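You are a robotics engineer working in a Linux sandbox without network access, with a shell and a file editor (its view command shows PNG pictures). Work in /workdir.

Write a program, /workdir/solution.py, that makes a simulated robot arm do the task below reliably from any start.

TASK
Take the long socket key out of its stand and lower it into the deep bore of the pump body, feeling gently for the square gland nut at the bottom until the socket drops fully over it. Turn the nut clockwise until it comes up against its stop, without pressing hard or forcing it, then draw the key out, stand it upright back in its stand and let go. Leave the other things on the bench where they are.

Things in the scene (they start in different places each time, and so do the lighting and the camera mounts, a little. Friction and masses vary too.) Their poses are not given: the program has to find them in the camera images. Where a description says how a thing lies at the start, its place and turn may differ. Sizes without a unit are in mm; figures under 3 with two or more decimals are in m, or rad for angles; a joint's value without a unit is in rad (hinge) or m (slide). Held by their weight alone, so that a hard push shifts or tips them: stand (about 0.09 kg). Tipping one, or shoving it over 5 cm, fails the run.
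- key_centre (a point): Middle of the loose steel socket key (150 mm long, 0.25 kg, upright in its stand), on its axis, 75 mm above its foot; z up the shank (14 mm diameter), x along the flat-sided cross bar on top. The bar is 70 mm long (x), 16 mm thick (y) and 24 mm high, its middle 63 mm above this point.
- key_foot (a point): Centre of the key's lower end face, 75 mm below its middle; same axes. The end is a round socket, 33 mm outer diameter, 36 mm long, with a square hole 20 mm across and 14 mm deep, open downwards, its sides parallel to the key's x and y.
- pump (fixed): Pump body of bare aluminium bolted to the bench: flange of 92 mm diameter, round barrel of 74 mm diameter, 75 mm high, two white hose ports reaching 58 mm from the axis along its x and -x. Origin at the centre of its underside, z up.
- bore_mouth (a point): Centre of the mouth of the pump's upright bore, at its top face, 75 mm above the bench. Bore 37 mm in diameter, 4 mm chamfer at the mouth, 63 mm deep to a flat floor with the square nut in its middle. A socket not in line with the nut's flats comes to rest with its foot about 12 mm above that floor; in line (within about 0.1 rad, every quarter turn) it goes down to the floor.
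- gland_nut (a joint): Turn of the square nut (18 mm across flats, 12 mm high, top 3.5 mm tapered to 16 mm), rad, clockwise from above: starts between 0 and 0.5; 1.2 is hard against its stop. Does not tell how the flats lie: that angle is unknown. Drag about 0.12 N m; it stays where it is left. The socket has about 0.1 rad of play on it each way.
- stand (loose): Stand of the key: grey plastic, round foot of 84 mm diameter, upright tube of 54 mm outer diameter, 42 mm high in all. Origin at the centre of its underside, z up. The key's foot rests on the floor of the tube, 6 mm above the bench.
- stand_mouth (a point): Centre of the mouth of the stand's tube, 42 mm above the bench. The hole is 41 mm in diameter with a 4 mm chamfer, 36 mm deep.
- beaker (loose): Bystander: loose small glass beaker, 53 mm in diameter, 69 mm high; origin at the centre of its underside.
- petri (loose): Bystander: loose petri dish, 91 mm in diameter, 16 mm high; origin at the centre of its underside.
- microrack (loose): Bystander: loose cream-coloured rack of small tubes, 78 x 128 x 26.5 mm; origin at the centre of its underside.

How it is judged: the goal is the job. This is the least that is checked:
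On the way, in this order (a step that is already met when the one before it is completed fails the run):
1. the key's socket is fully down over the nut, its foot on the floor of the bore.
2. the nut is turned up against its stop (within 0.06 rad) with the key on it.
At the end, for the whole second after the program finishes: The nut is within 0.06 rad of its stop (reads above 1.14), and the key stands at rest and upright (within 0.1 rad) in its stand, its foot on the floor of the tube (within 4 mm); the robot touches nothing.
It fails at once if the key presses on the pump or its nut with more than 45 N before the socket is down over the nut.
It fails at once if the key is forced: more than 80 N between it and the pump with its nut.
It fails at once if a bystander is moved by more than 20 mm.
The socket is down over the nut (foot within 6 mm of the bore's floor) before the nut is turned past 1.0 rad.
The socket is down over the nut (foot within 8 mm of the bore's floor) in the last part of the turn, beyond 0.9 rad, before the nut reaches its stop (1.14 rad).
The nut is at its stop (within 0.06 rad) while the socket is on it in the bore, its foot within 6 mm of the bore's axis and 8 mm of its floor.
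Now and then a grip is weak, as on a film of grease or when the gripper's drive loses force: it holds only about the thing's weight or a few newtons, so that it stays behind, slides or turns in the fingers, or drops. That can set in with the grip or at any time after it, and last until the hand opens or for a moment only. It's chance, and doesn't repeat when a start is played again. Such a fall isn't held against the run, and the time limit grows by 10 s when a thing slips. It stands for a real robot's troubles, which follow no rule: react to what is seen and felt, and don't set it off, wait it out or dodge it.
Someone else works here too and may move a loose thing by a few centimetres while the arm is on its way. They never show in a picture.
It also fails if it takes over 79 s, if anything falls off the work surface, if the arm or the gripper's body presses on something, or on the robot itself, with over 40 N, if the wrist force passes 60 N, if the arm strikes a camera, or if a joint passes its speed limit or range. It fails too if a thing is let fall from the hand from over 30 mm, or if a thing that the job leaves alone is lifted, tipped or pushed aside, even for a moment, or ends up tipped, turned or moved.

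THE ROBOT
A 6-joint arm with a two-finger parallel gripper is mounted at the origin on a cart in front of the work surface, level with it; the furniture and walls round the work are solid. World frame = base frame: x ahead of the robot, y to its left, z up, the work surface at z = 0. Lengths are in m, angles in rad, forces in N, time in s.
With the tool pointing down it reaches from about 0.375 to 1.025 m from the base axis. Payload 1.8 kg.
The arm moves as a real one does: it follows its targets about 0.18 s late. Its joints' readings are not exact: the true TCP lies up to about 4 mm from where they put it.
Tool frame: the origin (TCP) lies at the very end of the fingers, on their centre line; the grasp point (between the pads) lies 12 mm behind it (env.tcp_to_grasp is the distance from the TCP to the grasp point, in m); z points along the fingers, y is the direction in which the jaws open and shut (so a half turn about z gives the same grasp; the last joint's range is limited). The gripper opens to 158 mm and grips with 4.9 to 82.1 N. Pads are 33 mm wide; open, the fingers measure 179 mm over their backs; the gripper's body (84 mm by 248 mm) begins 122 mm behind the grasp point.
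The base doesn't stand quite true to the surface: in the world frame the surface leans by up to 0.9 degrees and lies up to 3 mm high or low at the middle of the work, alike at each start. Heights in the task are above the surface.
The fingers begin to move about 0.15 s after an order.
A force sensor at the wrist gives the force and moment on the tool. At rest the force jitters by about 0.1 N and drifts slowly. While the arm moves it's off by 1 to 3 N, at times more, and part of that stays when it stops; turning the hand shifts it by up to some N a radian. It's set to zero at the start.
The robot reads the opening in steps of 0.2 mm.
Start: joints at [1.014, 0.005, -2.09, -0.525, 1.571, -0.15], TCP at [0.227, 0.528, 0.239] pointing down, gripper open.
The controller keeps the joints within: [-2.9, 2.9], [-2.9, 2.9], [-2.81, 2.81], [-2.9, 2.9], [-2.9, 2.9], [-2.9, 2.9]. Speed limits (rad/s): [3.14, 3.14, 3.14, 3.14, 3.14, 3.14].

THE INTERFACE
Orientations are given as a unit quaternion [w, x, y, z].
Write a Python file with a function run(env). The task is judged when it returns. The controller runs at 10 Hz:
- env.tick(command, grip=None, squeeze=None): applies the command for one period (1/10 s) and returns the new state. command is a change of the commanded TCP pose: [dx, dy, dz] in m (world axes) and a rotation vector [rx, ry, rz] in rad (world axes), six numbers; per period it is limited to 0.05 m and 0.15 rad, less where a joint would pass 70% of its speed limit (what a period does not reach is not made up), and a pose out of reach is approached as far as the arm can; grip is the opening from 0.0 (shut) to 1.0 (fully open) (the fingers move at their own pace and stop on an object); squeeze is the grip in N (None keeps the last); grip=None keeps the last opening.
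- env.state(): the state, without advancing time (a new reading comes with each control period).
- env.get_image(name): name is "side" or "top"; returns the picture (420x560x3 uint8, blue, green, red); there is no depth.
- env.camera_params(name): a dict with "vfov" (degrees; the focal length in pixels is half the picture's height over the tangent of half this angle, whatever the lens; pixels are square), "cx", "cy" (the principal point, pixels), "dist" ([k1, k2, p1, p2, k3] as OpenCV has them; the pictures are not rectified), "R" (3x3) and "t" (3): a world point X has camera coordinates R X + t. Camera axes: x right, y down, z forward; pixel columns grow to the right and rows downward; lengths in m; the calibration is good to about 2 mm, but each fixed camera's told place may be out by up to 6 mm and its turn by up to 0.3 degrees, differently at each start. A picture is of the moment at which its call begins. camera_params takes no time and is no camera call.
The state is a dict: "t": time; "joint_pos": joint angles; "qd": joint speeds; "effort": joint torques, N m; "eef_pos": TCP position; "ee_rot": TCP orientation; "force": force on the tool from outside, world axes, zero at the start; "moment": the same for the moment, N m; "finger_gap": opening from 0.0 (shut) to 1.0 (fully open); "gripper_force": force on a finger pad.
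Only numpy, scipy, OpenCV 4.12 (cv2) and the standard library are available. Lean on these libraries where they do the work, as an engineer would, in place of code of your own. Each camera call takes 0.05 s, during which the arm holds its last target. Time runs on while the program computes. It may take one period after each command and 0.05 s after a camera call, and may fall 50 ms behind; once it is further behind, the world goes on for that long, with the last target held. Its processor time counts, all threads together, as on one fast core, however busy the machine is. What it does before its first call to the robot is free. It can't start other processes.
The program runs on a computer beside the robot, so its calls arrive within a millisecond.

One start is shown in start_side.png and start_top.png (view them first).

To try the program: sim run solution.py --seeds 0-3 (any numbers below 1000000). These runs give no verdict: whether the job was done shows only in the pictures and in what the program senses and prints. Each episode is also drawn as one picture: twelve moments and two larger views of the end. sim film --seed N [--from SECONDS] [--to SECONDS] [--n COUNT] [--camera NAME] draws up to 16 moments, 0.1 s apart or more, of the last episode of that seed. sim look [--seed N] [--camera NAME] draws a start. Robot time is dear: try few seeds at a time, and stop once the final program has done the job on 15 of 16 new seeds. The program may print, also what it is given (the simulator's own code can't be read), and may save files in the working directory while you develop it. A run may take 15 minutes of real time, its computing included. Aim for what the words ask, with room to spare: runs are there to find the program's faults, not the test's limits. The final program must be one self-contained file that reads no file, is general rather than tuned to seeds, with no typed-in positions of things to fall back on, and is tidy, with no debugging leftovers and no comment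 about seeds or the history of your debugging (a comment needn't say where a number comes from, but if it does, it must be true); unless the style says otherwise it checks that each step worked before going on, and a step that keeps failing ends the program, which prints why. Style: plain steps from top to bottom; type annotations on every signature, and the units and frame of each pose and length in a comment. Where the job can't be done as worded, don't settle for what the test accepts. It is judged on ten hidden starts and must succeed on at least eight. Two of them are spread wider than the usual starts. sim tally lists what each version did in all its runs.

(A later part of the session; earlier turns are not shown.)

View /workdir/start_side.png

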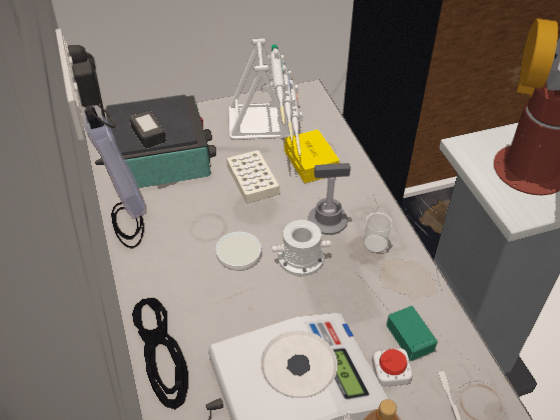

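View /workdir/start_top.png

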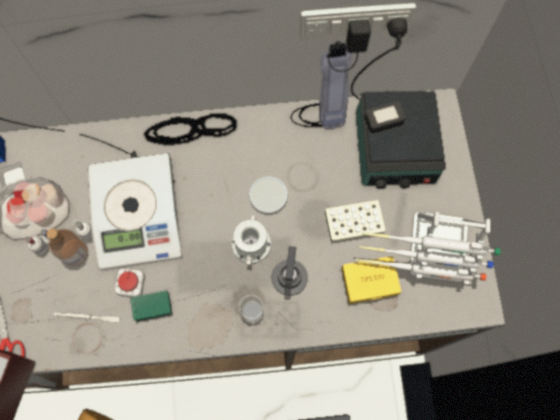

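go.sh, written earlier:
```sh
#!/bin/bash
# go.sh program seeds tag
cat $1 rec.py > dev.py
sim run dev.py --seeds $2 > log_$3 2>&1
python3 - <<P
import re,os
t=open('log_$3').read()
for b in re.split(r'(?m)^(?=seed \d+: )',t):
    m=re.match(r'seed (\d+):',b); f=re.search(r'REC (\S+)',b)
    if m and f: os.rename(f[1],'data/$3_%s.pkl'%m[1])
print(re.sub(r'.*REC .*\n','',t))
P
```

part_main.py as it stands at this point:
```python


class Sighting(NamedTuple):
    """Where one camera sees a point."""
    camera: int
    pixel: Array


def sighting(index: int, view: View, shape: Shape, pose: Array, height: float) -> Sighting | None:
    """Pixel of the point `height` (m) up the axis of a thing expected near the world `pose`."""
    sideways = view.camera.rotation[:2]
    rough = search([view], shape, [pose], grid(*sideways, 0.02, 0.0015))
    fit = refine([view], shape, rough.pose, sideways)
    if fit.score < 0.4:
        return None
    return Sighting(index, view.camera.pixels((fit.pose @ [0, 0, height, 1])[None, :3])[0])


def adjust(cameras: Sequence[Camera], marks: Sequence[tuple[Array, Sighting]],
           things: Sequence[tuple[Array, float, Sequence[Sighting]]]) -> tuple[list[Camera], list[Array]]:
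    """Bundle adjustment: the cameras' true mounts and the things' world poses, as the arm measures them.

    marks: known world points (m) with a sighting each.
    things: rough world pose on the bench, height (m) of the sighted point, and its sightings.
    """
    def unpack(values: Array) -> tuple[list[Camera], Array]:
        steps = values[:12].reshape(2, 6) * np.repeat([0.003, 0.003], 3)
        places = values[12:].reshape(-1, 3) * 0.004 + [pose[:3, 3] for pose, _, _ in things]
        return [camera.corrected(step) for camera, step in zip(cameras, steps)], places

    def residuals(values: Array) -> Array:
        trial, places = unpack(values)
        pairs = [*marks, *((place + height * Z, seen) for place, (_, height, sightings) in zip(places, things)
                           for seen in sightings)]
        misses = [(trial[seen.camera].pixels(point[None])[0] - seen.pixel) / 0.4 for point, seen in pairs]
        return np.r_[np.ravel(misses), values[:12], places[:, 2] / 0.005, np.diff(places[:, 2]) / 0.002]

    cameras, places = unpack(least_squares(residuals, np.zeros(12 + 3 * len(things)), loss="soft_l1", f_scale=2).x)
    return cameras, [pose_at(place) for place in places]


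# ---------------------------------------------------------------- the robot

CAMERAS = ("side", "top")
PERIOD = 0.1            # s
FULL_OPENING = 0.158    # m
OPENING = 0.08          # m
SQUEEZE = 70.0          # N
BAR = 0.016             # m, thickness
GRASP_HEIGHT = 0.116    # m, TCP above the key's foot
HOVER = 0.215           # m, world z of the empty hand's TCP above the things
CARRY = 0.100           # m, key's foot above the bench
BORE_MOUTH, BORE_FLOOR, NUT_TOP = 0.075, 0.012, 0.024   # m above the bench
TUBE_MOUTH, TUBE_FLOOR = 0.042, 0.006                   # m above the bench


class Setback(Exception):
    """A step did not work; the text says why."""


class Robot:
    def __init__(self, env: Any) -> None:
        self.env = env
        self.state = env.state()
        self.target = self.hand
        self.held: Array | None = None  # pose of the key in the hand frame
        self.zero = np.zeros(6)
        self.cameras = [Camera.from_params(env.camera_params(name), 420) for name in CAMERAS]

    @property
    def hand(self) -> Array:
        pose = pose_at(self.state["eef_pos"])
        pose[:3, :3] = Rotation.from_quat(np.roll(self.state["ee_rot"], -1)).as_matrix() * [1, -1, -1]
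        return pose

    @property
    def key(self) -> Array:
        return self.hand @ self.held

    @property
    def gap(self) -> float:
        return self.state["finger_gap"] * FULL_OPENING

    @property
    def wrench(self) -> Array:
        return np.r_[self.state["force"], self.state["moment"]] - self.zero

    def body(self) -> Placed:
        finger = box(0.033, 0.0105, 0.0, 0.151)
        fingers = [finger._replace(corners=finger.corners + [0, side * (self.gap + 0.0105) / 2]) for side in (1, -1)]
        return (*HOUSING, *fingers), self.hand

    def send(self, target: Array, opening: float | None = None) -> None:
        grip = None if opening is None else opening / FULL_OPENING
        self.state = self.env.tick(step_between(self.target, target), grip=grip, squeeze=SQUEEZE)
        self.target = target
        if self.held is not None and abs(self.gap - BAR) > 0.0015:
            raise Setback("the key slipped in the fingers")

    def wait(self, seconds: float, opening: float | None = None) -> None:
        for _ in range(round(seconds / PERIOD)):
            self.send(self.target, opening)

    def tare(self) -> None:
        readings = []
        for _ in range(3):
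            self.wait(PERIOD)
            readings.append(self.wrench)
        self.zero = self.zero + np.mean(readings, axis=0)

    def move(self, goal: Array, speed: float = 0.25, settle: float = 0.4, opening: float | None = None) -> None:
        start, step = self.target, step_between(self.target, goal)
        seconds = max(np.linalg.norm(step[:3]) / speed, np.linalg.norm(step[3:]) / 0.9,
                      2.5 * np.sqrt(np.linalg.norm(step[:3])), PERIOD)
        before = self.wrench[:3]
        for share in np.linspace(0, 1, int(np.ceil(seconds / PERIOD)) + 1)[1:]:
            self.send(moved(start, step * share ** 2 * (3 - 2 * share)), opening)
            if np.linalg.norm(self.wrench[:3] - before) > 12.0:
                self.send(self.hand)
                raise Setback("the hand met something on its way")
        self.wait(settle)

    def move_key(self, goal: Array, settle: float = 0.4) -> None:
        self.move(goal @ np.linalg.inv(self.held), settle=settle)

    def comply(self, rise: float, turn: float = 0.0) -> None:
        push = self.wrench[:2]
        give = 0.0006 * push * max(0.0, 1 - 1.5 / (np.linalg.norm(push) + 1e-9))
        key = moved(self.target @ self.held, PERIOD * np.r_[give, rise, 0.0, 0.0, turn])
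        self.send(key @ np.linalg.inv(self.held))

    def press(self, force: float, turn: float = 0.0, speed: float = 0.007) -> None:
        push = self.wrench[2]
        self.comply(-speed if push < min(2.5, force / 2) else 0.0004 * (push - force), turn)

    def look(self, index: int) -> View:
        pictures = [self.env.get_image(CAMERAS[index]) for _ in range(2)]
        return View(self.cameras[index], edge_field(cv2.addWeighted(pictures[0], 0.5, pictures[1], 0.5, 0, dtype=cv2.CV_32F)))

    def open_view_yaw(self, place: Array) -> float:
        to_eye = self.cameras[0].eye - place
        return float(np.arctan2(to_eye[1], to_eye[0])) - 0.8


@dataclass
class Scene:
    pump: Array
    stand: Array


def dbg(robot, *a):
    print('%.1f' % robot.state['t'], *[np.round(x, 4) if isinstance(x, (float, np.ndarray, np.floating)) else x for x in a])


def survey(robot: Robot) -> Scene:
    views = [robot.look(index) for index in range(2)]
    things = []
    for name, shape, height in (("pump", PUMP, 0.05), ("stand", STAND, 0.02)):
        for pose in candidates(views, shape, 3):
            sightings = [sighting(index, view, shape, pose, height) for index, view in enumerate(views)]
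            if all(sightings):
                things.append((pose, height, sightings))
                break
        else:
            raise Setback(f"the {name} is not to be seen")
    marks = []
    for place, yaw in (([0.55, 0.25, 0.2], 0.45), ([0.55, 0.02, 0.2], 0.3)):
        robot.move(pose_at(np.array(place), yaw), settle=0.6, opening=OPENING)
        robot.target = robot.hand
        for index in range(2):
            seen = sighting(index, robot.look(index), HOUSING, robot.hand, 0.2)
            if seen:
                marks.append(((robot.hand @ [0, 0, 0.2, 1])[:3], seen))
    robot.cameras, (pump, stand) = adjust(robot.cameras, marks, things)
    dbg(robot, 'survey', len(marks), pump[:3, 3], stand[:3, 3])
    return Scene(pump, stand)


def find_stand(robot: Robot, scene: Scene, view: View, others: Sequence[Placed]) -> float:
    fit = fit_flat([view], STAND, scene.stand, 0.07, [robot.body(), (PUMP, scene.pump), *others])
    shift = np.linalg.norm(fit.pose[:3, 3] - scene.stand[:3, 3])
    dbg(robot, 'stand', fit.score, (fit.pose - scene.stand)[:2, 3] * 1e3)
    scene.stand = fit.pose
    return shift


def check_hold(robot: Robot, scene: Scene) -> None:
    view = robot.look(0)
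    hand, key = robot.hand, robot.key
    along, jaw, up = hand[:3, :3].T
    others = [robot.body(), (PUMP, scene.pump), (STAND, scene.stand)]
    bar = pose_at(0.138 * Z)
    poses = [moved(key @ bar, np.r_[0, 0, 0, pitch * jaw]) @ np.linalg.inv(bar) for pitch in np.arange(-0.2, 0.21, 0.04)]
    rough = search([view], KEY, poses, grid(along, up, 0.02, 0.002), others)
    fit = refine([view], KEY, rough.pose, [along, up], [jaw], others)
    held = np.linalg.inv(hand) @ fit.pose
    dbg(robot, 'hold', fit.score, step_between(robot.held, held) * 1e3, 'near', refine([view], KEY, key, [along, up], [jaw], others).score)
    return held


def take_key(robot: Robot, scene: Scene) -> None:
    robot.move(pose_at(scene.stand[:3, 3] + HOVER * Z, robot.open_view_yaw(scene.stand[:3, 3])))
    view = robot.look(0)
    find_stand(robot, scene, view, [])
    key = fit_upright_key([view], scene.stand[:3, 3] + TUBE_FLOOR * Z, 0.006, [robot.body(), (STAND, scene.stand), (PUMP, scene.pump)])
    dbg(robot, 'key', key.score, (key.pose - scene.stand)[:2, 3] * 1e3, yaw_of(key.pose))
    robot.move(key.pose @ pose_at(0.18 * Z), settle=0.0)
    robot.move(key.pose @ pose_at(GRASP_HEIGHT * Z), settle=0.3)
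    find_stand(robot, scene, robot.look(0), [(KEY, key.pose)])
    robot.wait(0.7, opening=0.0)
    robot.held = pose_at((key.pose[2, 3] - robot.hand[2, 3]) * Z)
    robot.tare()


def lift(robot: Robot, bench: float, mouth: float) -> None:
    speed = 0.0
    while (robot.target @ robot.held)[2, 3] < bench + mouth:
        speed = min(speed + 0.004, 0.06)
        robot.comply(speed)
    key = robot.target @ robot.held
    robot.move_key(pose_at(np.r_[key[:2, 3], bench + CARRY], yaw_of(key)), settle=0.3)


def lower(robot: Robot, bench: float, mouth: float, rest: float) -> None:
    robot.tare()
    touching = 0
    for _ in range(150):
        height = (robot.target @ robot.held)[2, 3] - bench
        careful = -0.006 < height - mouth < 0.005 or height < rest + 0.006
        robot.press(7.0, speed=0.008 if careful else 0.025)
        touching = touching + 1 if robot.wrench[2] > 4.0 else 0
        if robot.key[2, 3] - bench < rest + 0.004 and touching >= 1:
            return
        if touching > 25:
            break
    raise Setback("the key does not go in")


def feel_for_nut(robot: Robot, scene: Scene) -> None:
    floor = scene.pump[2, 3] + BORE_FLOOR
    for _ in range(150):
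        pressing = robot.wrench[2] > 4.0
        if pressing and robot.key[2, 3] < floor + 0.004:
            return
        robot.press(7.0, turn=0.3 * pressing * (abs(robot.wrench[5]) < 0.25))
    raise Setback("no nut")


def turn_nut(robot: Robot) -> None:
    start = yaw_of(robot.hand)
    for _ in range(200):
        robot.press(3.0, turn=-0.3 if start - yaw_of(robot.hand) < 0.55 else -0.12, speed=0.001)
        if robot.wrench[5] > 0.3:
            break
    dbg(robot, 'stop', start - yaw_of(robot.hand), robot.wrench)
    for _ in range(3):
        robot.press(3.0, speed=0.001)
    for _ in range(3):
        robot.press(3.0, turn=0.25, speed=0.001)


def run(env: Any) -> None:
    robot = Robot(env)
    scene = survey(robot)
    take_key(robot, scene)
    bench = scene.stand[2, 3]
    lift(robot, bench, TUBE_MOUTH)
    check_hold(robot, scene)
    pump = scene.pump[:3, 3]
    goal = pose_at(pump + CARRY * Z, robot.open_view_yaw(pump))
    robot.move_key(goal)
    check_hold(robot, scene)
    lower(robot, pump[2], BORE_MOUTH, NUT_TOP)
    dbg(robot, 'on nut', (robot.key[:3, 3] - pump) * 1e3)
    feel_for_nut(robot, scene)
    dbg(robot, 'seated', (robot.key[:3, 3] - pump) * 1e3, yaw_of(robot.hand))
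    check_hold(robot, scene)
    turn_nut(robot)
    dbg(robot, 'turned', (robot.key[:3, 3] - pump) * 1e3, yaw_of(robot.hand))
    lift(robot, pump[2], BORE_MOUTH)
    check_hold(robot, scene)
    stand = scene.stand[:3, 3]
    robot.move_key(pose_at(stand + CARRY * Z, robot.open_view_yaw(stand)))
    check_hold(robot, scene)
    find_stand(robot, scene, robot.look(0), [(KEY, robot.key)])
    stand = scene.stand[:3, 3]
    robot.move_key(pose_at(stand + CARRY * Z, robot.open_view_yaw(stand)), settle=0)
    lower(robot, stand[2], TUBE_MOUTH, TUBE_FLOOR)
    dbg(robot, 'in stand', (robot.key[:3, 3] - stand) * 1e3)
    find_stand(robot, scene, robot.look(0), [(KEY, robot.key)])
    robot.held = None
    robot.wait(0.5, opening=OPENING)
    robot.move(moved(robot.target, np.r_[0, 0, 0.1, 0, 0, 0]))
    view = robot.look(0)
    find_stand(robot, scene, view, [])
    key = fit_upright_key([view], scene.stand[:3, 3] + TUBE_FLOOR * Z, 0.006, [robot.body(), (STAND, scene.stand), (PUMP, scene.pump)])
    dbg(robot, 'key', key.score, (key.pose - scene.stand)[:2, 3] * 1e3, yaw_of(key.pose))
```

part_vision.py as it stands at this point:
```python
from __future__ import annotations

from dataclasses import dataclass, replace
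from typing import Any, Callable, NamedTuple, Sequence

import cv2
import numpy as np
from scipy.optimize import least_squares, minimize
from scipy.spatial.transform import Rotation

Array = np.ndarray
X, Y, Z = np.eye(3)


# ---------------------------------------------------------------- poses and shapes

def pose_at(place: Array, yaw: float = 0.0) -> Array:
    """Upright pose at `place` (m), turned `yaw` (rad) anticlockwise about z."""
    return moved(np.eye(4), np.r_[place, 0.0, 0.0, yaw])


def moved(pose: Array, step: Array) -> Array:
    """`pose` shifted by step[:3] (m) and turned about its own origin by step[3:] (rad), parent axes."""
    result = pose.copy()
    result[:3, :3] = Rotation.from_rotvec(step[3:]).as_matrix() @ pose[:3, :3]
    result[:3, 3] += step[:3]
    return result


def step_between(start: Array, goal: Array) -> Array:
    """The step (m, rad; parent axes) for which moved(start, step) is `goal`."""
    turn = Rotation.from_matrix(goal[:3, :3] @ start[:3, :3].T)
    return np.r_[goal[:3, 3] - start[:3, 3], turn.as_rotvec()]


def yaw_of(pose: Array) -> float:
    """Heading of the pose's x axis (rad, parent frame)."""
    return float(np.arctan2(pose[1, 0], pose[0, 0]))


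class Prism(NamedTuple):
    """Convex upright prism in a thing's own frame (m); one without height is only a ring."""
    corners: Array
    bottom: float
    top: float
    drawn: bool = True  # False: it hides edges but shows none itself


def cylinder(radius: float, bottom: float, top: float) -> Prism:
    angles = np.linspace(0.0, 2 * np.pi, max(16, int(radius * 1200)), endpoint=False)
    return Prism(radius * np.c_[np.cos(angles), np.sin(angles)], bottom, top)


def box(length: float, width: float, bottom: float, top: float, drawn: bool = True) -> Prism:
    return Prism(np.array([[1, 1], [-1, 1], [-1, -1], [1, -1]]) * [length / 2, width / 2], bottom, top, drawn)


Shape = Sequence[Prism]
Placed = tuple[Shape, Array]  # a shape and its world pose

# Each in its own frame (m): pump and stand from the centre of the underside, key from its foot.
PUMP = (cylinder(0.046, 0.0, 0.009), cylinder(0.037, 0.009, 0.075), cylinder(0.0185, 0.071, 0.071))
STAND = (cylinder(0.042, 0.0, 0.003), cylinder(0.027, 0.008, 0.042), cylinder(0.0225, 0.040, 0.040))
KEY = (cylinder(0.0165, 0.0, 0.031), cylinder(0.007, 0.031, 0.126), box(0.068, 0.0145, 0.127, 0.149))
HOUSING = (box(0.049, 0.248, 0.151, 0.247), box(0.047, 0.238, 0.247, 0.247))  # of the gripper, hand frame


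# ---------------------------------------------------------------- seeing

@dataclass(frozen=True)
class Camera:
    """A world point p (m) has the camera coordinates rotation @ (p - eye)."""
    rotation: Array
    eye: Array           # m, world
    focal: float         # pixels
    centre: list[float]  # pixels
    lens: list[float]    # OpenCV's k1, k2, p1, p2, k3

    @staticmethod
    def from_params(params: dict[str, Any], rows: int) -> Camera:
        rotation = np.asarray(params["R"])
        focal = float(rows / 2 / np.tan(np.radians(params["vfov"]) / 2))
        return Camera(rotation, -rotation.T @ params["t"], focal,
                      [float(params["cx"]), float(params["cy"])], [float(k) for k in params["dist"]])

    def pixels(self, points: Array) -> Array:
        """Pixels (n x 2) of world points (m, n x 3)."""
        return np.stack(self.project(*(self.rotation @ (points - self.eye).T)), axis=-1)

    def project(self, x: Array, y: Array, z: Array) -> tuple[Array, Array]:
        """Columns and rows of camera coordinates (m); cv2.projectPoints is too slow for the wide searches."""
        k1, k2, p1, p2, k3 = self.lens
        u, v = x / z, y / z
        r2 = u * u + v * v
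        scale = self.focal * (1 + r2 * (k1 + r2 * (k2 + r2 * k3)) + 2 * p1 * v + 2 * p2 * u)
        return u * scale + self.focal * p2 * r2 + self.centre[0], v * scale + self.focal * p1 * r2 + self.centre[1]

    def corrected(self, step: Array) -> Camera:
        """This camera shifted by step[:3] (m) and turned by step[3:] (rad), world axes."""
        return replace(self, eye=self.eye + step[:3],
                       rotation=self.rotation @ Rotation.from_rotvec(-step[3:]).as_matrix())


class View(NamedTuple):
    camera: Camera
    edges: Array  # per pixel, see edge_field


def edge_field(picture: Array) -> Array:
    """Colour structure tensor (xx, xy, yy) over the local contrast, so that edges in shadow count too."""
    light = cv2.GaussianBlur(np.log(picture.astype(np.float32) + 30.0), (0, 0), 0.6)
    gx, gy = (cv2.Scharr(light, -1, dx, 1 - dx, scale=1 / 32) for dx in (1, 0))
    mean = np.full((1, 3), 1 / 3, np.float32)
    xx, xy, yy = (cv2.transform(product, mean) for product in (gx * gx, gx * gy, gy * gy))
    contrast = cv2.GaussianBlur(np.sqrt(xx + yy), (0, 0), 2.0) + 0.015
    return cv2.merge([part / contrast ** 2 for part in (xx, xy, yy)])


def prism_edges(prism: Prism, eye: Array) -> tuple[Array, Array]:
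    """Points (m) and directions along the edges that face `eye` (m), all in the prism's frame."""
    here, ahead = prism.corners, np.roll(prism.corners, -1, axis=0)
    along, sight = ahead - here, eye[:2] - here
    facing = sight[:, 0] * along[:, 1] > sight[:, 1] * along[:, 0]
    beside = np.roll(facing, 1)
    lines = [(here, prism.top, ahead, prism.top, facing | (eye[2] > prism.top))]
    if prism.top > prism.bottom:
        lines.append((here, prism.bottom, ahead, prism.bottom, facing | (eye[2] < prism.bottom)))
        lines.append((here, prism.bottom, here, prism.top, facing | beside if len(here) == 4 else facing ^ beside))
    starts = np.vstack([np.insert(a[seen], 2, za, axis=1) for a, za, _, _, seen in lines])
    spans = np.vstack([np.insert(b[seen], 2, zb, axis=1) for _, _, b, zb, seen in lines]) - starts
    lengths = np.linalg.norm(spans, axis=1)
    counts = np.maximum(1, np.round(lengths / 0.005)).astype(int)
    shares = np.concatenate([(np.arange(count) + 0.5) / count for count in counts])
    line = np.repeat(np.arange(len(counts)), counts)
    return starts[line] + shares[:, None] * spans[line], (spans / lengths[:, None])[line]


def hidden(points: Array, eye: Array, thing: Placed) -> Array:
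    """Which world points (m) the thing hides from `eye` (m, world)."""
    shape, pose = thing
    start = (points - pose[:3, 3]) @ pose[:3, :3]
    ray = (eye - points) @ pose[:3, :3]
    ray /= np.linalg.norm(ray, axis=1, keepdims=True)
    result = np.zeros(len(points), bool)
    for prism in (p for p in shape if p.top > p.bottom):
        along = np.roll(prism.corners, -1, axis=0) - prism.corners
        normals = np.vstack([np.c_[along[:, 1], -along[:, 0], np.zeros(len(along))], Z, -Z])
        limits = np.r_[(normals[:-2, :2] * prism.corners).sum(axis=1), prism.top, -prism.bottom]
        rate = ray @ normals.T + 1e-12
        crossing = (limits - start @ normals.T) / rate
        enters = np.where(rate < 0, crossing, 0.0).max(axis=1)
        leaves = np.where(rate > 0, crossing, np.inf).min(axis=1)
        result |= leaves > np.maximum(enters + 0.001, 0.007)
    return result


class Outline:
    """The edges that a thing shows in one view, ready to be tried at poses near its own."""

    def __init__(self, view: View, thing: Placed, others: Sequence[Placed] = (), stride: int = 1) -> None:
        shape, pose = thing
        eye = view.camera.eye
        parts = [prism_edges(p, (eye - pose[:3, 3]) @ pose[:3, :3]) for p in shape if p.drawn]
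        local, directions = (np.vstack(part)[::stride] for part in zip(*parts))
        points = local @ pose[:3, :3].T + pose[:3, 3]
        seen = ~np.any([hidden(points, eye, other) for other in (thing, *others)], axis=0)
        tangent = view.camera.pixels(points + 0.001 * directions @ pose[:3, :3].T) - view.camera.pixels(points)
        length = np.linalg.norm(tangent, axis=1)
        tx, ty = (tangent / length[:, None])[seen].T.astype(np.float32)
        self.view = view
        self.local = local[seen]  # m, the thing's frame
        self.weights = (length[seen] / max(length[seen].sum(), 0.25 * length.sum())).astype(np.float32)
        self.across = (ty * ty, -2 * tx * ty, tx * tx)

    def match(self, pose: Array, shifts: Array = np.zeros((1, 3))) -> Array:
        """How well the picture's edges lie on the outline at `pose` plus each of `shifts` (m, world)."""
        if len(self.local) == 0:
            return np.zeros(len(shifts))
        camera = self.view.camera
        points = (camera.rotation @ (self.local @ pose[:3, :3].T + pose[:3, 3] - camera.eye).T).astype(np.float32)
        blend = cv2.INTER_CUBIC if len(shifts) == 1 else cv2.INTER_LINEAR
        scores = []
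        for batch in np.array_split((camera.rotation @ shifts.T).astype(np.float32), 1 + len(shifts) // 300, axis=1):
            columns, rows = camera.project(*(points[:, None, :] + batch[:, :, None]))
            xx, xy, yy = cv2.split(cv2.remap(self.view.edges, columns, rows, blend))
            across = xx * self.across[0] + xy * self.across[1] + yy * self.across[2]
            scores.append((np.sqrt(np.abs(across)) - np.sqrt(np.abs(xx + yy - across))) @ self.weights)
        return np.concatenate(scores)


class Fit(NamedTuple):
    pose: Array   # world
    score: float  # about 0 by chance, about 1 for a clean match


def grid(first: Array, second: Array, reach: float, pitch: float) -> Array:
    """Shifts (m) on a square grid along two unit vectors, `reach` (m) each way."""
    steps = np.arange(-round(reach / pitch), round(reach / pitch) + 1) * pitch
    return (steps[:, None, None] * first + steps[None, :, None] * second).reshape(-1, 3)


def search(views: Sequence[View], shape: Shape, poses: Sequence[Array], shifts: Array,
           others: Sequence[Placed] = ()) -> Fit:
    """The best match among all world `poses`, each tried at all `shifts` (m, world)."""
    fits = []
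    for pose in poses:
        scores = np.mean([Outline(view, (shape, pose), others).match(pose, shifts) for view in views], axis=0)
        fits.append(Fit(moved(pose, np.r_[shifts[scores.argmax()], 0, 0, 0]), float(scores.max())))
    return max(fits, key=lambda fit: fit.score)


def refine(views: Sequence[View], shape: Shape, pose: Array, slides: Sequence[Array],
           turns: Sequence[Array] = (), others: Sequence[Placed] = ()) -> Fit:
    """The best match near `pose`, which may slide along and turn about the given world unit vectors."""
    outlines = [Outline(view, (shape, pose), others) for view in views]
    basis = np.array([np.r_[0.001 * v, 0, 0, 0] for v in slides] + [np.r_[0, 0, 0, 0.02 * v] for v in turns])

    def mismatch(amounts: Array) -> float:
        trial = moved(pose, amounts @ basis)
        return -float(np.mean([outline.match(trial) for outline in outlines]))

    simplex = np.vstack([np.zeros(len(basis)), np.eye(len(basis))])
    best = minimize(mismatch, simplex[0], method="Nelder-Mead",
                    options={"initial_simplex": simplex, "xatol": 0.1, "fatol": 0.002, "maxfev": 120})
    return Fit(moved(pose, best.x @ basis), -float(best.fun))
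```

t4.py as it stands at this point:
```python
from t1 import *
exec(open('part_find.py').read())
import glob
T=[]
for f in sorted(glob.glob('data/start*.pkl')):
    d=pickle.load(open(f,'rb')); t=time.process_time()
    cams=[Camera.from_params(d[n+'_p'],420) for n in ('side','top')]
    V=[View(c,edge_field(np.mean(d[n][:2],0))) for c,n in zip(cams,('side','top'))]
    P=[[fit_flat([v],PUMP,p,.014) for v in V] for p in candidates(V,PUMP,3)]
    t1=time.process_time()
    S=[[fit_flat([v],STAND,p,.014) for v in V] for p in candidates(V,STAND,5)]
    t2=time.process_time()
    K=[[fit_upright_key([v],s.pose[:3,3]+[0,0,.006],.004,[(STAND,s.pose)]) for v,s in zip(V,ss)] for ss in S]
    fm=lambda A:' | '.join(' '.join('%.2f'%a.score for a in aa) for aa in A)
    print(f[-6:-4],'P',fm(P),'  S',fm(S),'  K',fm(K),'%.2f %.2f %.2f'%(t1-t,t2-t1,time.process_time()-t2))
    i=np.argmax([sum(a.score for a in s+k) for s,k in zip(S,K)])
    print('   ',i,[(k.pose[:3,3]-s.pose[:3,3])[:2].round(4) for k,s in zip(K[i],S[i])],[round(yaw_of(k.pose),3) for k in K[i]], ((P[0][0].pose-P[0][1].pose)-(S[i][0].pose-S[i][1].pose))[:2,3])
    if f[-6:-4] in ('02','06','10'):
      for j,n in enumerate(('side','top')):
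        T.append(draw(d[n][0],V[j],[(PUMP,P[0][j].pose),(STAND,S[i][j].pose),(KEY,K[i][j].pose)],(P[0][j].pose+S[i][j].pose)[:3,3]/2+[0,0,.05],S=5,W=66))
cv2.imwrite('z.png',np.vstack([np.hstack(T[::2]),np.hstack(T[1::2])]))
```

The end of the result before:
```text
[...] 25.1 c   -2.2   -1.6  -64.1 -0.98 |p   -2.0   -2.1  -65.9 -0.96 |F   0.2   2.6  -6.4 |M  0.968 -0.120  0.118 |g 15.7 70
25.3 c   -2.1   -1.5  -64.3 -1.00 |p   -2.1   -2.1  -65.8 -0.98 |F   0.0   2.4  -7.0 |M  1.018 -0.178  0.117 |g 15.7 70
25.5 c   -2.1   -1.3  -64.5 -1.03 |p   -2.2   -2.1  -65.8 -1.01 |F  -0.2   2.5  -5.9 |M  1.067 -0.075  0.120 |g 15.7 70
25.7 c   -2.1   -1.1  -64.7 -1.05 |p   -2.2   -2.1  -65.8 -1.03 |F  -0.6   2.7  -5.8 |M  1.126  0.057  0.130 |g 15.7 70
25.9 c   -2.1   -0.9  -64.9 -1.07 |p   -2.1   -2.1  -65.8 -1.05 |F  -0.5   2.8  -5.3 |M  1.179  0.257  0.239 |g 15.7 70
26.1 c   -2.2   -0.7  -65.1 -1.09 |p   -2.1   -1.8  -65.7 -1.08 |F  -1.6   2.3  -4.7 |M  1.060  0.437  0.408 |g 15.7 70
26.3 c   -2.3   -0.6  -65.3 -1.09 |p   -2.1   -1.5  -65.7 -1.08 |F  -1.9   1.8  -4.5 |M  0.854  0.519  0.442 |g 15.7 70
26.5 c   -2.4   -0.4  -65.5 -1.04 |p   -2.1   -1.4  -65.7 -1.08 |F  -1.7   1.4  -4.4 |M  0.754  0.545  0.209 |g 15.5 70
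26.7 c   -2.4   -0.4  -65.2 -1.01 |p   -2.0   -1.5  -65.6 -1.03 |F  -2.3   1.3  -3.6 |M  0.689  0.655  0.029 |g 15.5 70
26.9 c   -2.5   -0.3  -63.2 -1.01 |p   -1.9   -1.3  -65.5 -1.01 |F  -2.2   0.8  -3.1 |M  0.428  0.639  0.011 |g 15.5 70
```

```bash
cd /workdir; python3 - <<'E'
s=open('part_main.py').read()
open('part_adjust.py','w').write(s[:s.index('\n\n# ---------------------------------------------------------------- the robot')])
E
cat > part_main.py <<'E'


# ---------------------------------------------------------------- the robot

class Setback(Exception):
    """A step did not work; the text says why."""


class Robot:
    """The arm, its gripper, its force sensor and the two cameras."""

    def __init__(self, env: Any) -> None:
        self.env = env
        self.state = env.state()
        self.target = self.hand          # commanded world pose of the hand
        self.held: Array | None = None   # pose of the key in the hand frame, None with an empty hand
        self.zero = np.zeros(6)          # N and N m, world axes
        self.cameras = [Camera.from_params(env.camera_params(name)) for name in CAMERAS]

    @property
    def hand(self) -> Array:
        """Measured world pose of the hand."""
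        pose = pose_at(self.state["eef_pos"])
        pose[:3, :3] = Rotation.from_quat(np.roll(self.state["ee_rot"], -1)).as_matrix() * [1, -1, -1]
        return pose

    @property
    def key(self) -> Array:
        """World pose of the held key."""
        return self.hand @ self.held

    @property
    def gap(self) -> float:
        """Distance between the pads (m)."""
        return self.state["finger_gap"] * FULL_OPENING

    @property
    def wrench(self) -> Array:
        """Force (N) and moment (N m) on the tool since the last tare, world axes."""
        return np.r_[self.state["force"], self.state["moment"]] - self.zero

    @property
    def body(self) -> Placed:
        """The gripper, as something that may be in a camera's way."""
        finger = box(0.033, 0.0105, 0.0, 0.151)
        fingers = [finger._replace(corners=finger.corners + [0, side * (self.gap + 0.0105) / 2]) for side in (1, -1)]
        return (*HOUSING, *fingers), self.hand

    def send(self, target: Array, opening: float | None = None) -> None:
        """One period towards the hand's world pose `target`, with the fingers at `opening` (m)."""
        grip = None if opening is None else opening / FULL_OPENING
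        self.state = self.env.tick(step_between(self.target, target), grip=grip, squeeze=SQUEEZE)
        self.target = target
        if self.held is not None and self.gap < 0.008:
            self.held = None
            raise Setback("the key is gone from the fingers")

    def wait(self, seconds: float, opening: float | None = None) -> None:
        for _ in range(round(seconds / PERIOD)):
            self.send(self.target, opening)

    def tare(self) -> None:
        readings = []
        for _ in range(3):
            self.wait(PERIOD)
            readings.append(self.wrench)
        self.zero = self.zero + np.mean(readings, axis=0)

    def move(self, goal: Array, settle: float = 0.4, opening: float | None = None) -> None:
        """Smooth, straight move of the hand through free air to a world pose, then rest for `settle` (s)."""
        start, step = self.target, step_between(self.target, goal)
        distance, angle = np.linalg.norm(step[:3]), np.linalg.norm(step[3:])
        periods = int(max(distance / 0.25, 2.5 * np.sqrt(distance), angle / 0.9) / PERIOD) + 1
        before = self.wrench[:3]
        for share in np.linspace(0, 1, periods + 1)[1:]:
            self.send(moved(start, step * share ** 2 * (3 - 2 * share)), opening)
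            if np.linalg.norm(self.wrench[:3] - before) > 12.0:
                self.send(moved(self.target, np.clip(step_between(self.target, self.hand), -0.028, 0.028)))
                raise Setback("the hand met something on its way")
        self.wait(settle)

    def move_key(self, goal: Array, settle: float = 0.4) -> None:
        """As move, with `goal` the world pose of the held key."""
        self.move(goal @ np.linalg.inv(self.held), settle)

    def comply(self, rise: float, turn: float = 0.0) -> None:
        """One period of raising the key (m/s) and turning it anticlockwise (rad/s), giving way to side forces."""
        push = self.wrench[:2]
        give = 0.0006 * push * max(0.0, 1 - 1.5 / (np.linalg.norm(push) + 1e-9))  # m/s, world
        key = moved(self.target @ self.held, PERIOD * np.r_[give, rise, 0.0, 0.0, turn])
        self.send(key @ np.linalg.inv(self.held))

    def press(self, force: float, speed: float, turn: float = 0.0) -> None:
        """As comply, sinking at `speed` (m/s) until the key is borne, then pressing with `force` (N)."""
        push = self.wrench[2]
        self.comply(-speed if push < force / 3 else 0.0004 * (push - force), turn)

    def look(self, index: int) -> View:
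        first, second = (self.env.get_image(CAMERAS[index]) for _ in range(2))
        return View(self.cameras[index], edge_field(cv2.addWeighted(first, 0.5, second, 0.5, 0, dtype=cv2.CV_32F)))

    def shown_at(self, place: Array) -> Array:
        """Upright world pose at `place` (m), turned so that the side camera sees past the gripper's housing."""
        sight = self.cameras[SIDE].eye - place
        return pose_at(place, float(np.arctan2(sight[1], sight[0])) - 0.8)


@dataclass
class Holder:
    """An upright hole for the key: the pump's bore or the stand's tube."""
    name: str
    shape: Shape
    pose: Array   # world, of the underside
    mouth: float  # m above the underside
    rest: float   # m above the underside: the highest at which a key that has gone in may come to rest
    floor: float  # m above the underside

    @property
    def placed(self) -> Placed:
        return self.shape, self.pose

    def at(self, height: float) -> Array:
        """World point (m) on the axis, `height` (m) above the underside."""
        return self.pose[:3, 3] + height * Z

    def height_of(self, key: Array) -> float:
        """Height (m) of the foot of a key (world pose) above the underside."""
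        return float(key[2, 3] - self.pose[2, 3])

    def distance_to(self, key: Array) -> float:
        """Distance (m) of the foot of a key (world pose) from the axis."""
        return float(np.linalg.norm(key[:2, 3] - self.pose[:2, 3]))

    def contains(self, key: Array) -> bool:
        return self.distance_to(key) < 0.012 and self.height_of(key) < self.mouth - 0.012


@dataclass
class Job:
    """What is known of the things and of the work done."""
    pump: Holder
    stand: Holder
    key: Array | None    # world pose of the key where it stands free, None if that is not known
    turned: float = 0.0  # rad, clockwise, with the socket on the nut
    tight: bool = False


# ---------------------------------------------------------------- looking for things

def survey(robot: Robot) -> Job:
    """Find pump and stand, then show the gripper to the cameras to correct their told mounts."""
    views = [robot.look(SIDE), robot.look(TOP)]
    things = []
    for name, shape, height in (("pump", PUMP, 0.05), ("stand", STAND, 0.02)):
        for pose in candidates(views, shape, 4):
            sightings = [sighting(index, view, shape, pose, height) for index, view in enumerate(views)]
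            if all(sightings):
                things.append((pose, height, sightings))
                break
        else:
            raise Setback(f"the {name} is not to be seen")

    marks = []
    for pose in SHOW_POSES:
        robot.move(pose, settle=0.6, opening=OPENING)
        robot.target = robot.hand  # at the start the arm is a few mm from its commanded pose
        for index in (SIDE, TOP):
            seen = sighting(index, robot.look(index), HOUSING, robot.hand, 0.2)
            if seen:
                marks.append(((robot.hand @ [0, 0, 0.2, 1])[:3], seen))
    if {seen.camera for _, seen in marks} != {SIDE, TOP}:
        raise Setback("a camera does not see the gripper")

    robot.cameras, (pump, stand) = adjust(robot.cameras, marks, things)
    dbg(robot, 'survey', len(marks), pump[:3, 3] * 1e3, stand[:3, 3] * 1e3)  #DBG
    return Job(Holder("bore", PUMP, pump, mouth=0.075, rest=0.024, floor=0.012),
               Holder("stand", STAND, stand, mouth=0.042, rest=0.006, floor=0.006),
               key=stand @ pose_at(0.006 * Z))


def follow_stand(job: Job, views: Sequence[View], others: Sequence[Placed]) -> float:
    """Find the stand again, as someone may have moved it; returns how far it has gone (m)."""
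    fit = fit_flat(views, STAND, job.stand.pose, 0.08, [job.pump.placed, *others])
    dbg(None, 'stand', fit.score, (fit.pose - job.stand.pose)[:2, 3] * 1e3)  #DBG
    if fit.score < SEEN:
        raise Setback("the stand is not to be seen")
    distance = job.stand.distance_to(fit.pose)
    job.stand.pose = fit.pose
    return distance


def key_in_stand(robot: Robot, job: Job) -> Array:
    """World pose of the key in its stand, from the side camera."""
    views = [robot.look(SIDE)]
    follow_stand(job, views, [robot.body])
    others = [robot.body, job.stand.placed, job.pump.placed]
    fit = fit_upright_key(views, job.stand.at(job.stand.floor), 0.006, others)
    dbg(robot, 'key', fit.score, (fit.pose - job.stand.pose)[:2, 3] * 1e3, yaw_of(fit.pose))  #DBG
    if fit.score < SEEN:
        raise Setback("the key does not stand upright in its stand")
    return fit.pose


def find_key(robot: Robot, job: Job) -> Array:
    """World pose of a key that has left the fingers, from both cameras with the arm out of their way."""
    robot.move(pose_at(np.r_[robot.target[:2, 3], HOVER], yaw_of(robot.target)), settle=0.0, opening=OPENING)
    robot.move(ASIDE, settle=0.2)
    views = [robot.look(SIDE), robot.look(TOP)]
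    follow_stand(job, views, [])
    others = [job.stand.placed, job.pump.placed]
    feet = (job.stand.at(job.stand.floor), job.pump.at(job.pump.floor), job.pump.at(job.pump.rest))
    fits = [fit_upright_key(views, foot, 0.006, others) for foot in feet]
    dbg(robot, 'find', [round(f.score, 2) for f in fits])  #DBG
    fit = max(fits, key=lambda fit: fit.score)
    if fit.score < SEEN:
        raise Setback("the key is not to be seen")
    return fit.pose


def key_has_slid(robot: Robot, job: Job) -> bool:
    """Look at the key hanging from the hand, and if it has slid or swung, note where it now is."""
    views, hand, key = [robot.look(SIDE)], robot.hand, robot.key
    along, jaws, up = hand[:3, :3].T
    others = [robot.body, job.pump.placed, job.stand.placed]
    bar = pose_at(BAR_HEIGHT * Z)
    swung = [moved(key @ bar, np.r_[0, 0, 0, angle * jaws]) @ np.linalg.inv(bar) for angle in np.linspace(-0.2, 0.2, 11)]
    rough = search(views, KEY, swung, grid(along, up, 0.03, 0.002), others)
    far, near = (refine(views, KEY, start, [along, up], [jaws], others) for start in (rough.pose, key))
    fit = far if far.score > 1.15 * near.score else near
    dbg(robot, 'hold', far.score, near.score, step_between(robot.held, np.linalg.inv(hand) @ fit.pose)[[0, 2, 4]] * 1e3)  #DBG
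    slid = fit.score > SEEN and np.linalg.norm(fit.pose[:3, 3] - key[:3, 3]) > 0.005
    if slid:
        robot.held = np.linalg.inv(hand) @ fit.pose
    return bool(slid)


# ---------------------------------------------------------------- the steps

def feel_grip(robot: Robot) -> None:
    """Raises unless the pads are firmly and squarely on the bar."""
    if abs(robot.gap - BAR_THICKNESS) > 0.0015 or robot.state["gripper_force"] < SQUEEZE / 2:
        raise Setback("the grip on the bar is not firm")


def take_key(robot: Robot, job: Job) -> None:
    """Grip the key by its bar, wherever it stands."""
    key, job.key = job.key, None
    if key is None:
        key = find_key(robot, job)
    in_stand = job.stand.contains(key)
    for _ in range(ATTEMPTS):
        if in_stand:
            robot.move(robot.shown_at(job.stand.at(HOVER)))
            key = key_in_stand(robot, job)
        robot.move(key @ pose_at(0.19 * Z), settle=0.0)
        robot.move(key @ pose_at(GRASP_HEIGHT * Z), settle=0.3)
        if not in_stand or follow_stand(job, [robot.look(SIDE)], [robot.body, (KEY, key)]) < 0.004:
            break
        robot.move(key @ pose_at(0.19 * Z), settle=0.0)
    else:
        raise Setback("the stand keeps moving")
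    robot.wait(0.5, opening=0.0)
    robot.tare()
    robot.held = pose_at((key[2, 3] - robot.hand[2, 3]) * Z)
    feel_grip(robot)


def lift_key(robot: Robot, job: Job) -> None:
    """Draw the key straight up until its foot is clear of everything on the bench."""
    holder = min(job.pump, job.stand, key=lambda holder: holder.distance_to(robot.key))
    speed = 0.0  # m/s
    while holder.height_of(robot.target @ robot.held) < holder.mouth:
        speed = min(speed + 0.004, 0.05)
        robot.comply(speed)
        if robot.wrench[2] < -15.0:
            raise Setback(f"the key sticks in the {holder.name}")
    key = robot.target @ robot.held
    robot.move_key(pose_at(np.r_[key[:2, 3], holder.at(CARRY)[2]], yaw_of(key)), settle=0.2)


def aim_key(robot: Robot, job: Job, holder: Holder) -> bool:
    """Bring the key upright over the holder's mouth; tells whether it slid in the fingers on the way."""
    slid = False
    for _ in range(ATTEMPTS):
        robot.move_key(robot.shown_at(holder.at(CARRY)))
        slid_now = key_has_slid(robot, job)
        slid = slid or slid_now
        if holder is job.stand:
            follow_stand(job, [robot.look(SIDE)], [robot.body, (KEY, robot.key)])
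        if holder.distance_to(robot.key) < 0.003:
            break
    robot.move_key(robot.shown_at(holder.at(holder.mouth + 0.014)), settle=0.1)
    return slid


def lower_key(robot: Robot, holder: Holder) -> None:
    """Lower the key until it is borne at the bottom of the hole, slowly wherever it is likely to touch."""
    stalled = 0.0  # s
    while stalled < 2.0:
        lead = holder.height_of(robot.target @ robot.held)
        careful = holder.mouth - 0.005 < lead < holder.mouth + 0.003 or lead < holder.rest + 0.004
        robot.press(FEELING_FORCE, 0.006 if careful else 0.015)
        height, borne = holder.height_of(robot.key), robot.wrench[2] > BORNE
        if borne and height < holder.rest + HEIGHT_TOLERANCE:
            return
        if lead < holder.floor - 0.010:
            raise Setback(f"the fingers slide down the key in the {holder.name}")
        stalled += PERIOD * (robot.wrench[2] > FEELING_FORCE / 3)
    raise Setback(f"the key does not go into the {holder.name}")


def put_key_in(robot: Robot, job: Job, holder: Holder) -> None:
    """Carry the held key to a holder and lower it in."""
    if not holder.contains(robot.key):
        lift_key(robot, job)
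        if key_has_slid(robot, job):
            raise Setback("the key slides in the fingers")
        feel_grip(robot)
        slid = aim_key(robot, job, holder)
        robot.tare()
    else:
        slid = False
    lower_key(robot, holder)
    dbg(robot, 'in', holder.name, (robot.key - holder.pose)[:3, 3] * 1e3)  #DBG
    if slid:
        raise Setback("the key slid in the fingers")


def feel_for_nut(robot: Robot, job: Job) -> None:
    """Turn the lightly pressed socket anticlockwise until it drops over the nut to the bore's floor."""
    direction, swept = 1.0, 0.0  # anticlockwise is 1; rad
    for _ in range(150):
        feel_grip(robot)
        above = job.pump.height_of(robot.key) - job.pump.floor
        borne = robot.wrench[2] > BORNE
        if above < -1.5 * HEIGHT_TOLERANCE:
            raise Setback("the fingers slide down the key")
        if borne and above < HEIGHT_TOLERANCE:
            dbg(robot, 'seated', (robot.key - job.pump.pose)[:3, 3] * 1e3, swept)  #DBG
            return
        if swept > 2.0:
            break
        if -direction * robot.wrench[5] > 0.1:  # the socket has caught the nut before it is down: ease off
            direction = -direction
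        turn = 0.3 * direction * borne
        robot.press(FEELING_FORCE, 0.006, turn)
        swept += abs(turn) * PERIOD
    raise Setback("the socket does not drop over the nut")


def turn_nut(robot: Robot, job: Job) -> None:
    """Turn the nut clockwise until it meets its stop, then take the strain off the socket."""
    for _ in range(170):
        rate = 0.3 if job.turned < 0.4 else 0.12  # rad/s; slowly from where the stop may come
        robot.press(TURNING_FORCE, 0.003, -rate)
        job.turned += rate * PERIOD
        feel_grip(robot)
        if abs(job.pump.height_of(robot.key) - job.pump.floor) > 1.5 * HEIGHT_TOLERANCE:
            raise Setback("the socket is not on the bore's floor")
        if robot.wrench[5] > STOP_TORQUE:
            robot.wait(0.3)
            if robot.wrench[5] > STOP_TORQUE:
                break
    else:
        raise Setback("the nut meets no stop")
    dbg(robot, 'stop', job.turned, robot.wrench, (robot.key - job.pump.pose)[:3, 3] * 1e3)  #DBG
    job.tight = job.turned > 0.45
    for _ in range(4):
        robot.press(TURNING_FORCE, 0.003, 0.2)
    if not job.tight:
        raise Setback("the nut jams short of its stop")


def let_go(robot: Robot) -> None:
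    """Ease the pressure on the key, open the fingers and rise clear of the bar."""
    robot.held = None
    robot.send(robot.hand)
    robot.wait(0.5, opening=OPENING)
    robot.move(moved(robot.target, np.r_[0.06 * Z, 0, 0, 0]), settle=0.0)


def set_down(robot: Robot, job: Job) -> None:
    """After a setback: leave the key in the nearest holder, so that it can be gripped afresh."""
    holder = min(job.pump, job.stand, key=lambda holder: holder.distance_to(robot.key))
    if not holder.contains(robot.key):
        lift_key(robot, job)
        aim_key(robot, job, holder)
        robot.tare()
    if holder.height_of(robot.key) > holder.rest + 0.015:
        lower_key(robot, holder)
    let_go(robot)


def confirm_key_stands(robot: Robot, job: Job) -> None:
    """Raises unless the side camera shows the key upright in its stand."""
    robot.move(robot.shown_at(job.stand.at(HOVER)), settle=0.2)
    key_in_stand(robot, job)


def run(env: Any) -> None:
    robot, job = Robot(env), None
    for _ in range(ATTEMPTS):
        try:
            job = job or survey(robot)
            if robot.held is not None:
                set_down(robot, job)
            take_key(robot, job)
            if not job.tight:
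                put_key_in(robot, job, job.pump)
                feel_for_nut(robot, job)
                turn_nut(robot, job)
            put_key_in(robot, job, job.stand)
            if follow_stand(job, [robot.look(SIDE)], [robot.body, (KEY, robot.key)]) > 0.008:
                raise Setback("the stand was moved from under the key")
            let_go(robot)
            confirm_key_stands(robot, job)
        except Setback as setback:
            print(f"{robot.state['t']:.1f} s: {setback}")
        else:
            print("Done: the nut is at its stop and the key is back in its stand.")
            return
    print(f"Giving up after {ATTEMPTS} setbacks.")
E
cat > part_const.py <<'E'
CAMERAS = ("side", "top")
SIDE, TOP = 0, 1
PICTURE_ROWS = 420
SEEN = 0.45                # least match score at which a thing counts as seen
PERIOD = 0.1               # s
ATTEMPTS = 6

FULL_OPENING = 0.158       # m
OPENING = 0.08             # m, round the bar
SQUEEZE = 70.0             # N
BAR_THICKNESS = 0.016      # m
BAR_HEIGHT = 0.138         # m, middle of the bar above the key's foot
GRASP_HEIGHT = 0.116       # m, TCP above the key's foot
HOVER = 0.215              # m, TCP above the bench, clear of the standing key
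CARRY = 0.100              # m, foot of the carried key above the bench
HEIGHT_TOLERANCE = 0.005   # m

FEELING_FORCE = 7.0        # N, downwards
TURNING_FORCE = 4.0        # N, downwards
BORNE = 3.5                # N, upward force from which the key counts as resting on something
STOP_TORQUE = 0.24         # N m, twice the nut's drag

# World poses of the hand (m, rad): where both cameras see the gripper, and where it hides nothing.
SHOW_POSES = (pose_at(np.array([0.55, 0.25, 0.2]), 0.45), pose_at(np.array([0.55, 0.02, 0.2]), 0.3))
ASIDE = pose_at(np.array([0.33, 0.40, 0.25]), 0.6)
E
cat > dbg.py <<'E'

np.set_printoptions(precision=2,suppress=True,linewidth=200)
def dbg(robot, *a):
    print('%5.1f' % robot.state['t'] if robot else '     ', *[np.round(x, 2) if isinstance(x, (float, np.ndarray, np.floating)) else x for x in a])
E
sed -i 's/def from_params(params: dict\[str, Any\], rows: int)/def from_params(params: dict[str, Any])/; s/float(rows \/ 2/float(PICTURE_ROWS \/ 2/' part_vision.py
cat > build.sh <<'E'
python3 - <<'P'
r=lambda f:open(f).read()
v=r('part_vision.py'); k='\n\n# ---------------------------------------------------------------- seeing'
v=v.replace(k,'\n'+r('part_const.py')+k)
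s=v+r('part_find.py')+r('part_adjust.py')+r('part_main.py')
open('draft.py','w').write(s+r('dbg.py'))
P
E
sh build.sh; ./go.sh draft.py 3-8 b
```

```text
seed 3: ran (41.86 s, 0.06 s of it while the program computed)
  peaks (forces smoothed over 0.04 s; joint_speed as a share of its limit): {'wrist_N': 12.66, 'joint_speed': 0.37}
  printed:
      4.8 survey 4 [585.19 163.44  -0.57] [436.65 -16.55  -3.2 ]
          stand 0.66 [-0.29 -1.99]
      6.3 key 0.87 [ 0.07 -0.48] -0.31
          stand 0.68 [0.03 0.77]
     11.1 hold 0.82 0.81 [-0.6   1.34  6.23]
     12.9 hold 0.8 0.81 [-0.35  1.74 12.53]
     19.5 in bore [ 0.33  0.11 23.46]
     22.2 seated [ 0.17 -0.45 11.92] 0.24
     27.8 stop 0.89 [-4.01 -2.33  8.57 -0.8   1.55  0.44] [-0.87 -0.31 12.27]
     30.7 hold 0.87 0.87 [-0.    1.52 10.75]
     32.5 hold 0.8 0.83 [-1.72  1.29  8.65]
          stand 0.64 [-0.71 -0.32]
     38.4 in stand [ 0.67 -0.75  6.04]
          stand 0.71 [-0.45 -0.66]
          stand 0.67 [0.2  0.25]
     40.5 key 0.8 [-0.57 -2.4 ] 0.3
    Done: the nut is at its stop and the key is back in its stand.
seed 4: ran (84.64 s, 0.44 s of it while the program computed)
  peaks (forces smoothed over 0.04 s; joint_speed as a share of its limit): {'wrist_N': 11.78, 'joint_speed': 0.41}
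  printed:
      4.7 survey 4 [617.73 -28.14  -1.14] [547.35 177.89   0.02]
          stand 0.87 [-0.35 -0.34]
      6.3 key 0.95 [-0.68 -2.61] -0.24
          stand 0.91 [-0.08 -0.1 ]
     11.1 hold 0.8 0.81 [0.33 1.17 6.57]
     12.8 hold 0.91 0.93 [-2.88  0.01 24.88]
     19.7 in bore [ 0.35 -0.41 21.6 ]
     27.1 seated [ 2.61 -0.47 10.27] 1.38
     32.8 stop 0.9 [-3.42 -3.02 10.74 -1.1   1.3   0.41] [ 2.45  0.11 10.19]
     35.7 hold 0.91 0.92 [-9.24 -5.55 24.74]
    35.7 s: the key slides in the fingers
     37.4 hold 0.94 0.91 [ 5.95  5.25 -1.46]
     38.2 hold 0.88 0.88 [ 0.34  0.71 -3.93]
          stand 1.0 [-0.85  0.04]
     49.1 find [0.17, 0.65, 0.93]
     55.6 hold 0.83 0.82 [-1.41 -6.08  7.87]
    55.6 s: the key slides in the fingers
     56.7 hold 0.89 0.89 [0.   0.17 1.34]
          stand 1.0 [0.04 0.05]
     67.4 find [0.17, 0.58, 0.89]
     73.9 hold 0.86 0.88 [-2.46 -2.4  21.46]
     75.6 hold 0.86 0.87 [ 0.01 -0.81 16.66]
          stand 0.95 [-0.13 -0.44]
     81.1 in stand [ 1.07 -0.42  8.83]
          stand 0.93 [-0.15  0.02]
          stand 0.87 [0.08 0.05]
     83.2 key 0.94 [-0.46 -3.84] 0.31
    Done: the nut is at its stop and the key is back in its stand.
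seed 5: ran (39.76 s, 0.06 s of it while the program computed)
  peaks (forces smoothed over 0.04 s; joint_speed as a share of its limit): {'wrist_N': 6.62, 'joint_speed': 0.36}
  printed:
      4.8 survey 4 [613.67 154.36   0.05] [500.07 100.    -1.76]
          stand 0.81 [0.21 0.07]
      6.2 key 1.2 [-1.2  -3.27] -0.33
          stand 0.86 [-0.37 -0.44]
     11.0 hold 1.17 1.17 [-1.38  0.61 16.37]
     12.4 hold 0.98 0.98 [-1.75  1.47 17.09]
     19.2 in bore [ 0.18 -0.23 22.09]
     21.3 seated [-0.36 -0.72 12.48] 0.03
     26.1 stop 0.79 [-4.04 -0.49  2.17 -0.17  1.52  0.41] [-0.58 -2.09 11.3 ]
     29.0 hold 1.23 1.22 [-0.62  1.29  8.05]
     30.4 hold 1.02 1.04 [-1.95  0.88 16.4 ]
          stand 0.89 [-0.49  0.08]
     36.3 in stand [ 0.69 -0.58  6.1 ]
          stand 0.91 [ 0.4  -0.07]
          stand 0.83 [-0.14  0.34]
     38.4 key 1.17 [-0.98 -1.98] 0.29
    Done: the nut is at its stop and the key is back in its stand.
seed 6: ran (58.93 s, 0.53 s of it while the program computed)
  peaks (forces smoothed over 0.04 s; joint_speed as a share of its limit): {'wrist_N': 21.22, 'joint_speed': 0.49}
  printed:
      4.7 survey 4 [533.8  -29.78  -3.35] [589.94 100.86  -3.16]
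          stand 0.87 [ 0.05 -0.3 ]
      6.1 key 0.97 [-1.14 -3.38] -0.55
          stand 0.87 [0.1  0.11]
     11.3 hold 0.95 0.97 [-0.59  2.52 -6.37]
     12.9 hold 0.97 0.98 [-3.8   3.72 27.22]
     13.6 hold 0.96 0.96 [ 0.36  0.23 -2.11]
     19.8 in bore [ 0.59 -0.83 25.93]
    19.8 s: the key slid in the fingers
          stand 0.92 [-1.04 -0.03]
     23.7 find [0.22, 0.8, 0.71]
    29.9 s: the fingers slide down the key in the bore
          stand 0.92 [-0.06  0.06]
     34.0 find [0.22, 0.94, 0.66]
     38.3 in bore [-0.38 -2.33 11.98]
     38.3 seated [-0.38 -2.33 11.98] 0.0
     45.2 stop 1.04 [-0.84  2.47  3.91  1.1   0.67  0.41] [-3.98 -1.06 11.98]
     48.1 hold 1.01 0.98 [ 2.76  1.61 -6.45]
     49.6 hold 0.67 0.69 [1.8  2.38 4.19]
          stand 0.93 [ 0.31 -0.08]
     55.3 in stand [ 0.66 -0.39  7.62]
          stand 0.9 [ 0.06 -0.19]
          stand 0.87 [0. 0.]
     57.4 key 0.93 [ 2.18 -1.96] 0.4
    Done: the nut is at its stop and the key is back in its stand.
seed 7: ran (43.05 s, 0.05 s of it while the program computed)
  peaks (forces smoothed over 0.04 s; joint_speed as a share of its limit): {'wrist_N': 16.82, 'joint_speed': 0.41}
  printed:
      4.7 survey 4 [413.55 122.08   0.24] [543.74 113.28  -0.53]
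          stand 0.84 [-0.03 -0.57]
      6.1 key 0.91 [-0.63 -2.64] -0.01
          stand 0.82 [ 0.31 -0.24]
     10.7 hold 0.89 0.89 [-1.12  0.02 10.46]
     12.2 hold 0.71 0.71 [-1.23 -0.87  4.62]
     18.4 in bore [ 0.25 -0.26 25.62]
     21.9 seated [-0.67 -0.25 13.85] 0.36
     29.6 stop 1.15 [-5.83 -0.68  2.13 -0.11  2.14  0.41] [-1.2  -0.08 14.41]
     32.5 hold 0.77 0.77 [ 0.91 -2.85 -8.52]
     34.0 hold 0.89 0.92 [ 1.63 -0.04 -5.1 ]
          stand 0.87 [-0.48  0.16]
     39.5 in stand [ 0.97 -0.57  8.21]
          stand 0.82 [ 0.14 -0.35]
          stand 0.83 [-0.06  0.23]
     41.6 key 0.97 [ 2.08 -2.6 ] 0.33
    Done: the nut is at its stop and the key is back in its stand.
seed 8: ran (42.31 s, 0.11 s of it while the program computed)
  peaks (forces smoothed over 0.04 s; joint_speed as a share of its limit): {'wrist_N': 13.81, 'joint_speed': 0.39}
  printed:
      4.8 survey 4 [438.6  -20.89  -1.89] [544.16 153.69  -1.73]
          stand 0.49 [ 0.15 -1.02]
      6.4 key 0.87 [-0.31 -2.26] -0.36
          stand 0.65 [-0.05  0.25]
     11.3 hold 0.88 0.88 [-0.96  1.55  8.42]
     13.0 hold 0.76 0.79 [-3.64  0.32 19.45]
     19.9 in bore [ 0.54 -0.53 21.57]
     22.9 seated [ 1.74 -1.05  9.91] 0.36
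     28.3 stop 0.86 [-3.85 -0.48 11.61 -0.14  1.36  0.42] [ 1.01 -1.8   9.79]
     31.2 hold 0.71 0.71 [-2.45  0.94 11.72]
     32.9 hold 0.69 0.7 [-2.03  1.73 17.95]
          stand 0.56 [-0.59  0.02]
     38.8 in stand [0.48 0.17 6.09]
          stand 0.53 [ 0.19 -0.48]
          stand 0.51 [-0.21  0.28]
     40.9 key 0.83 [-0.61 -1.2 ] 0.31
    Done: the nut is at its stop and the key is back in its stand.
seed 3 drawn, picture: /workdir/pics/film_29_3.png
seed 4 drawn, picture: /workdir/pics/film_29_4.png
seed 5 drawn, picture: /workdir/pics/film_29_5.png
seed 6 drawn, picture: /workdir/pics/film_29_6.png
seed 7 drawn, picture: /workdir/pics/film_29_7.png
seed 8 drawn, picture: /workdir/pics/film_29_8.png
6 run
```

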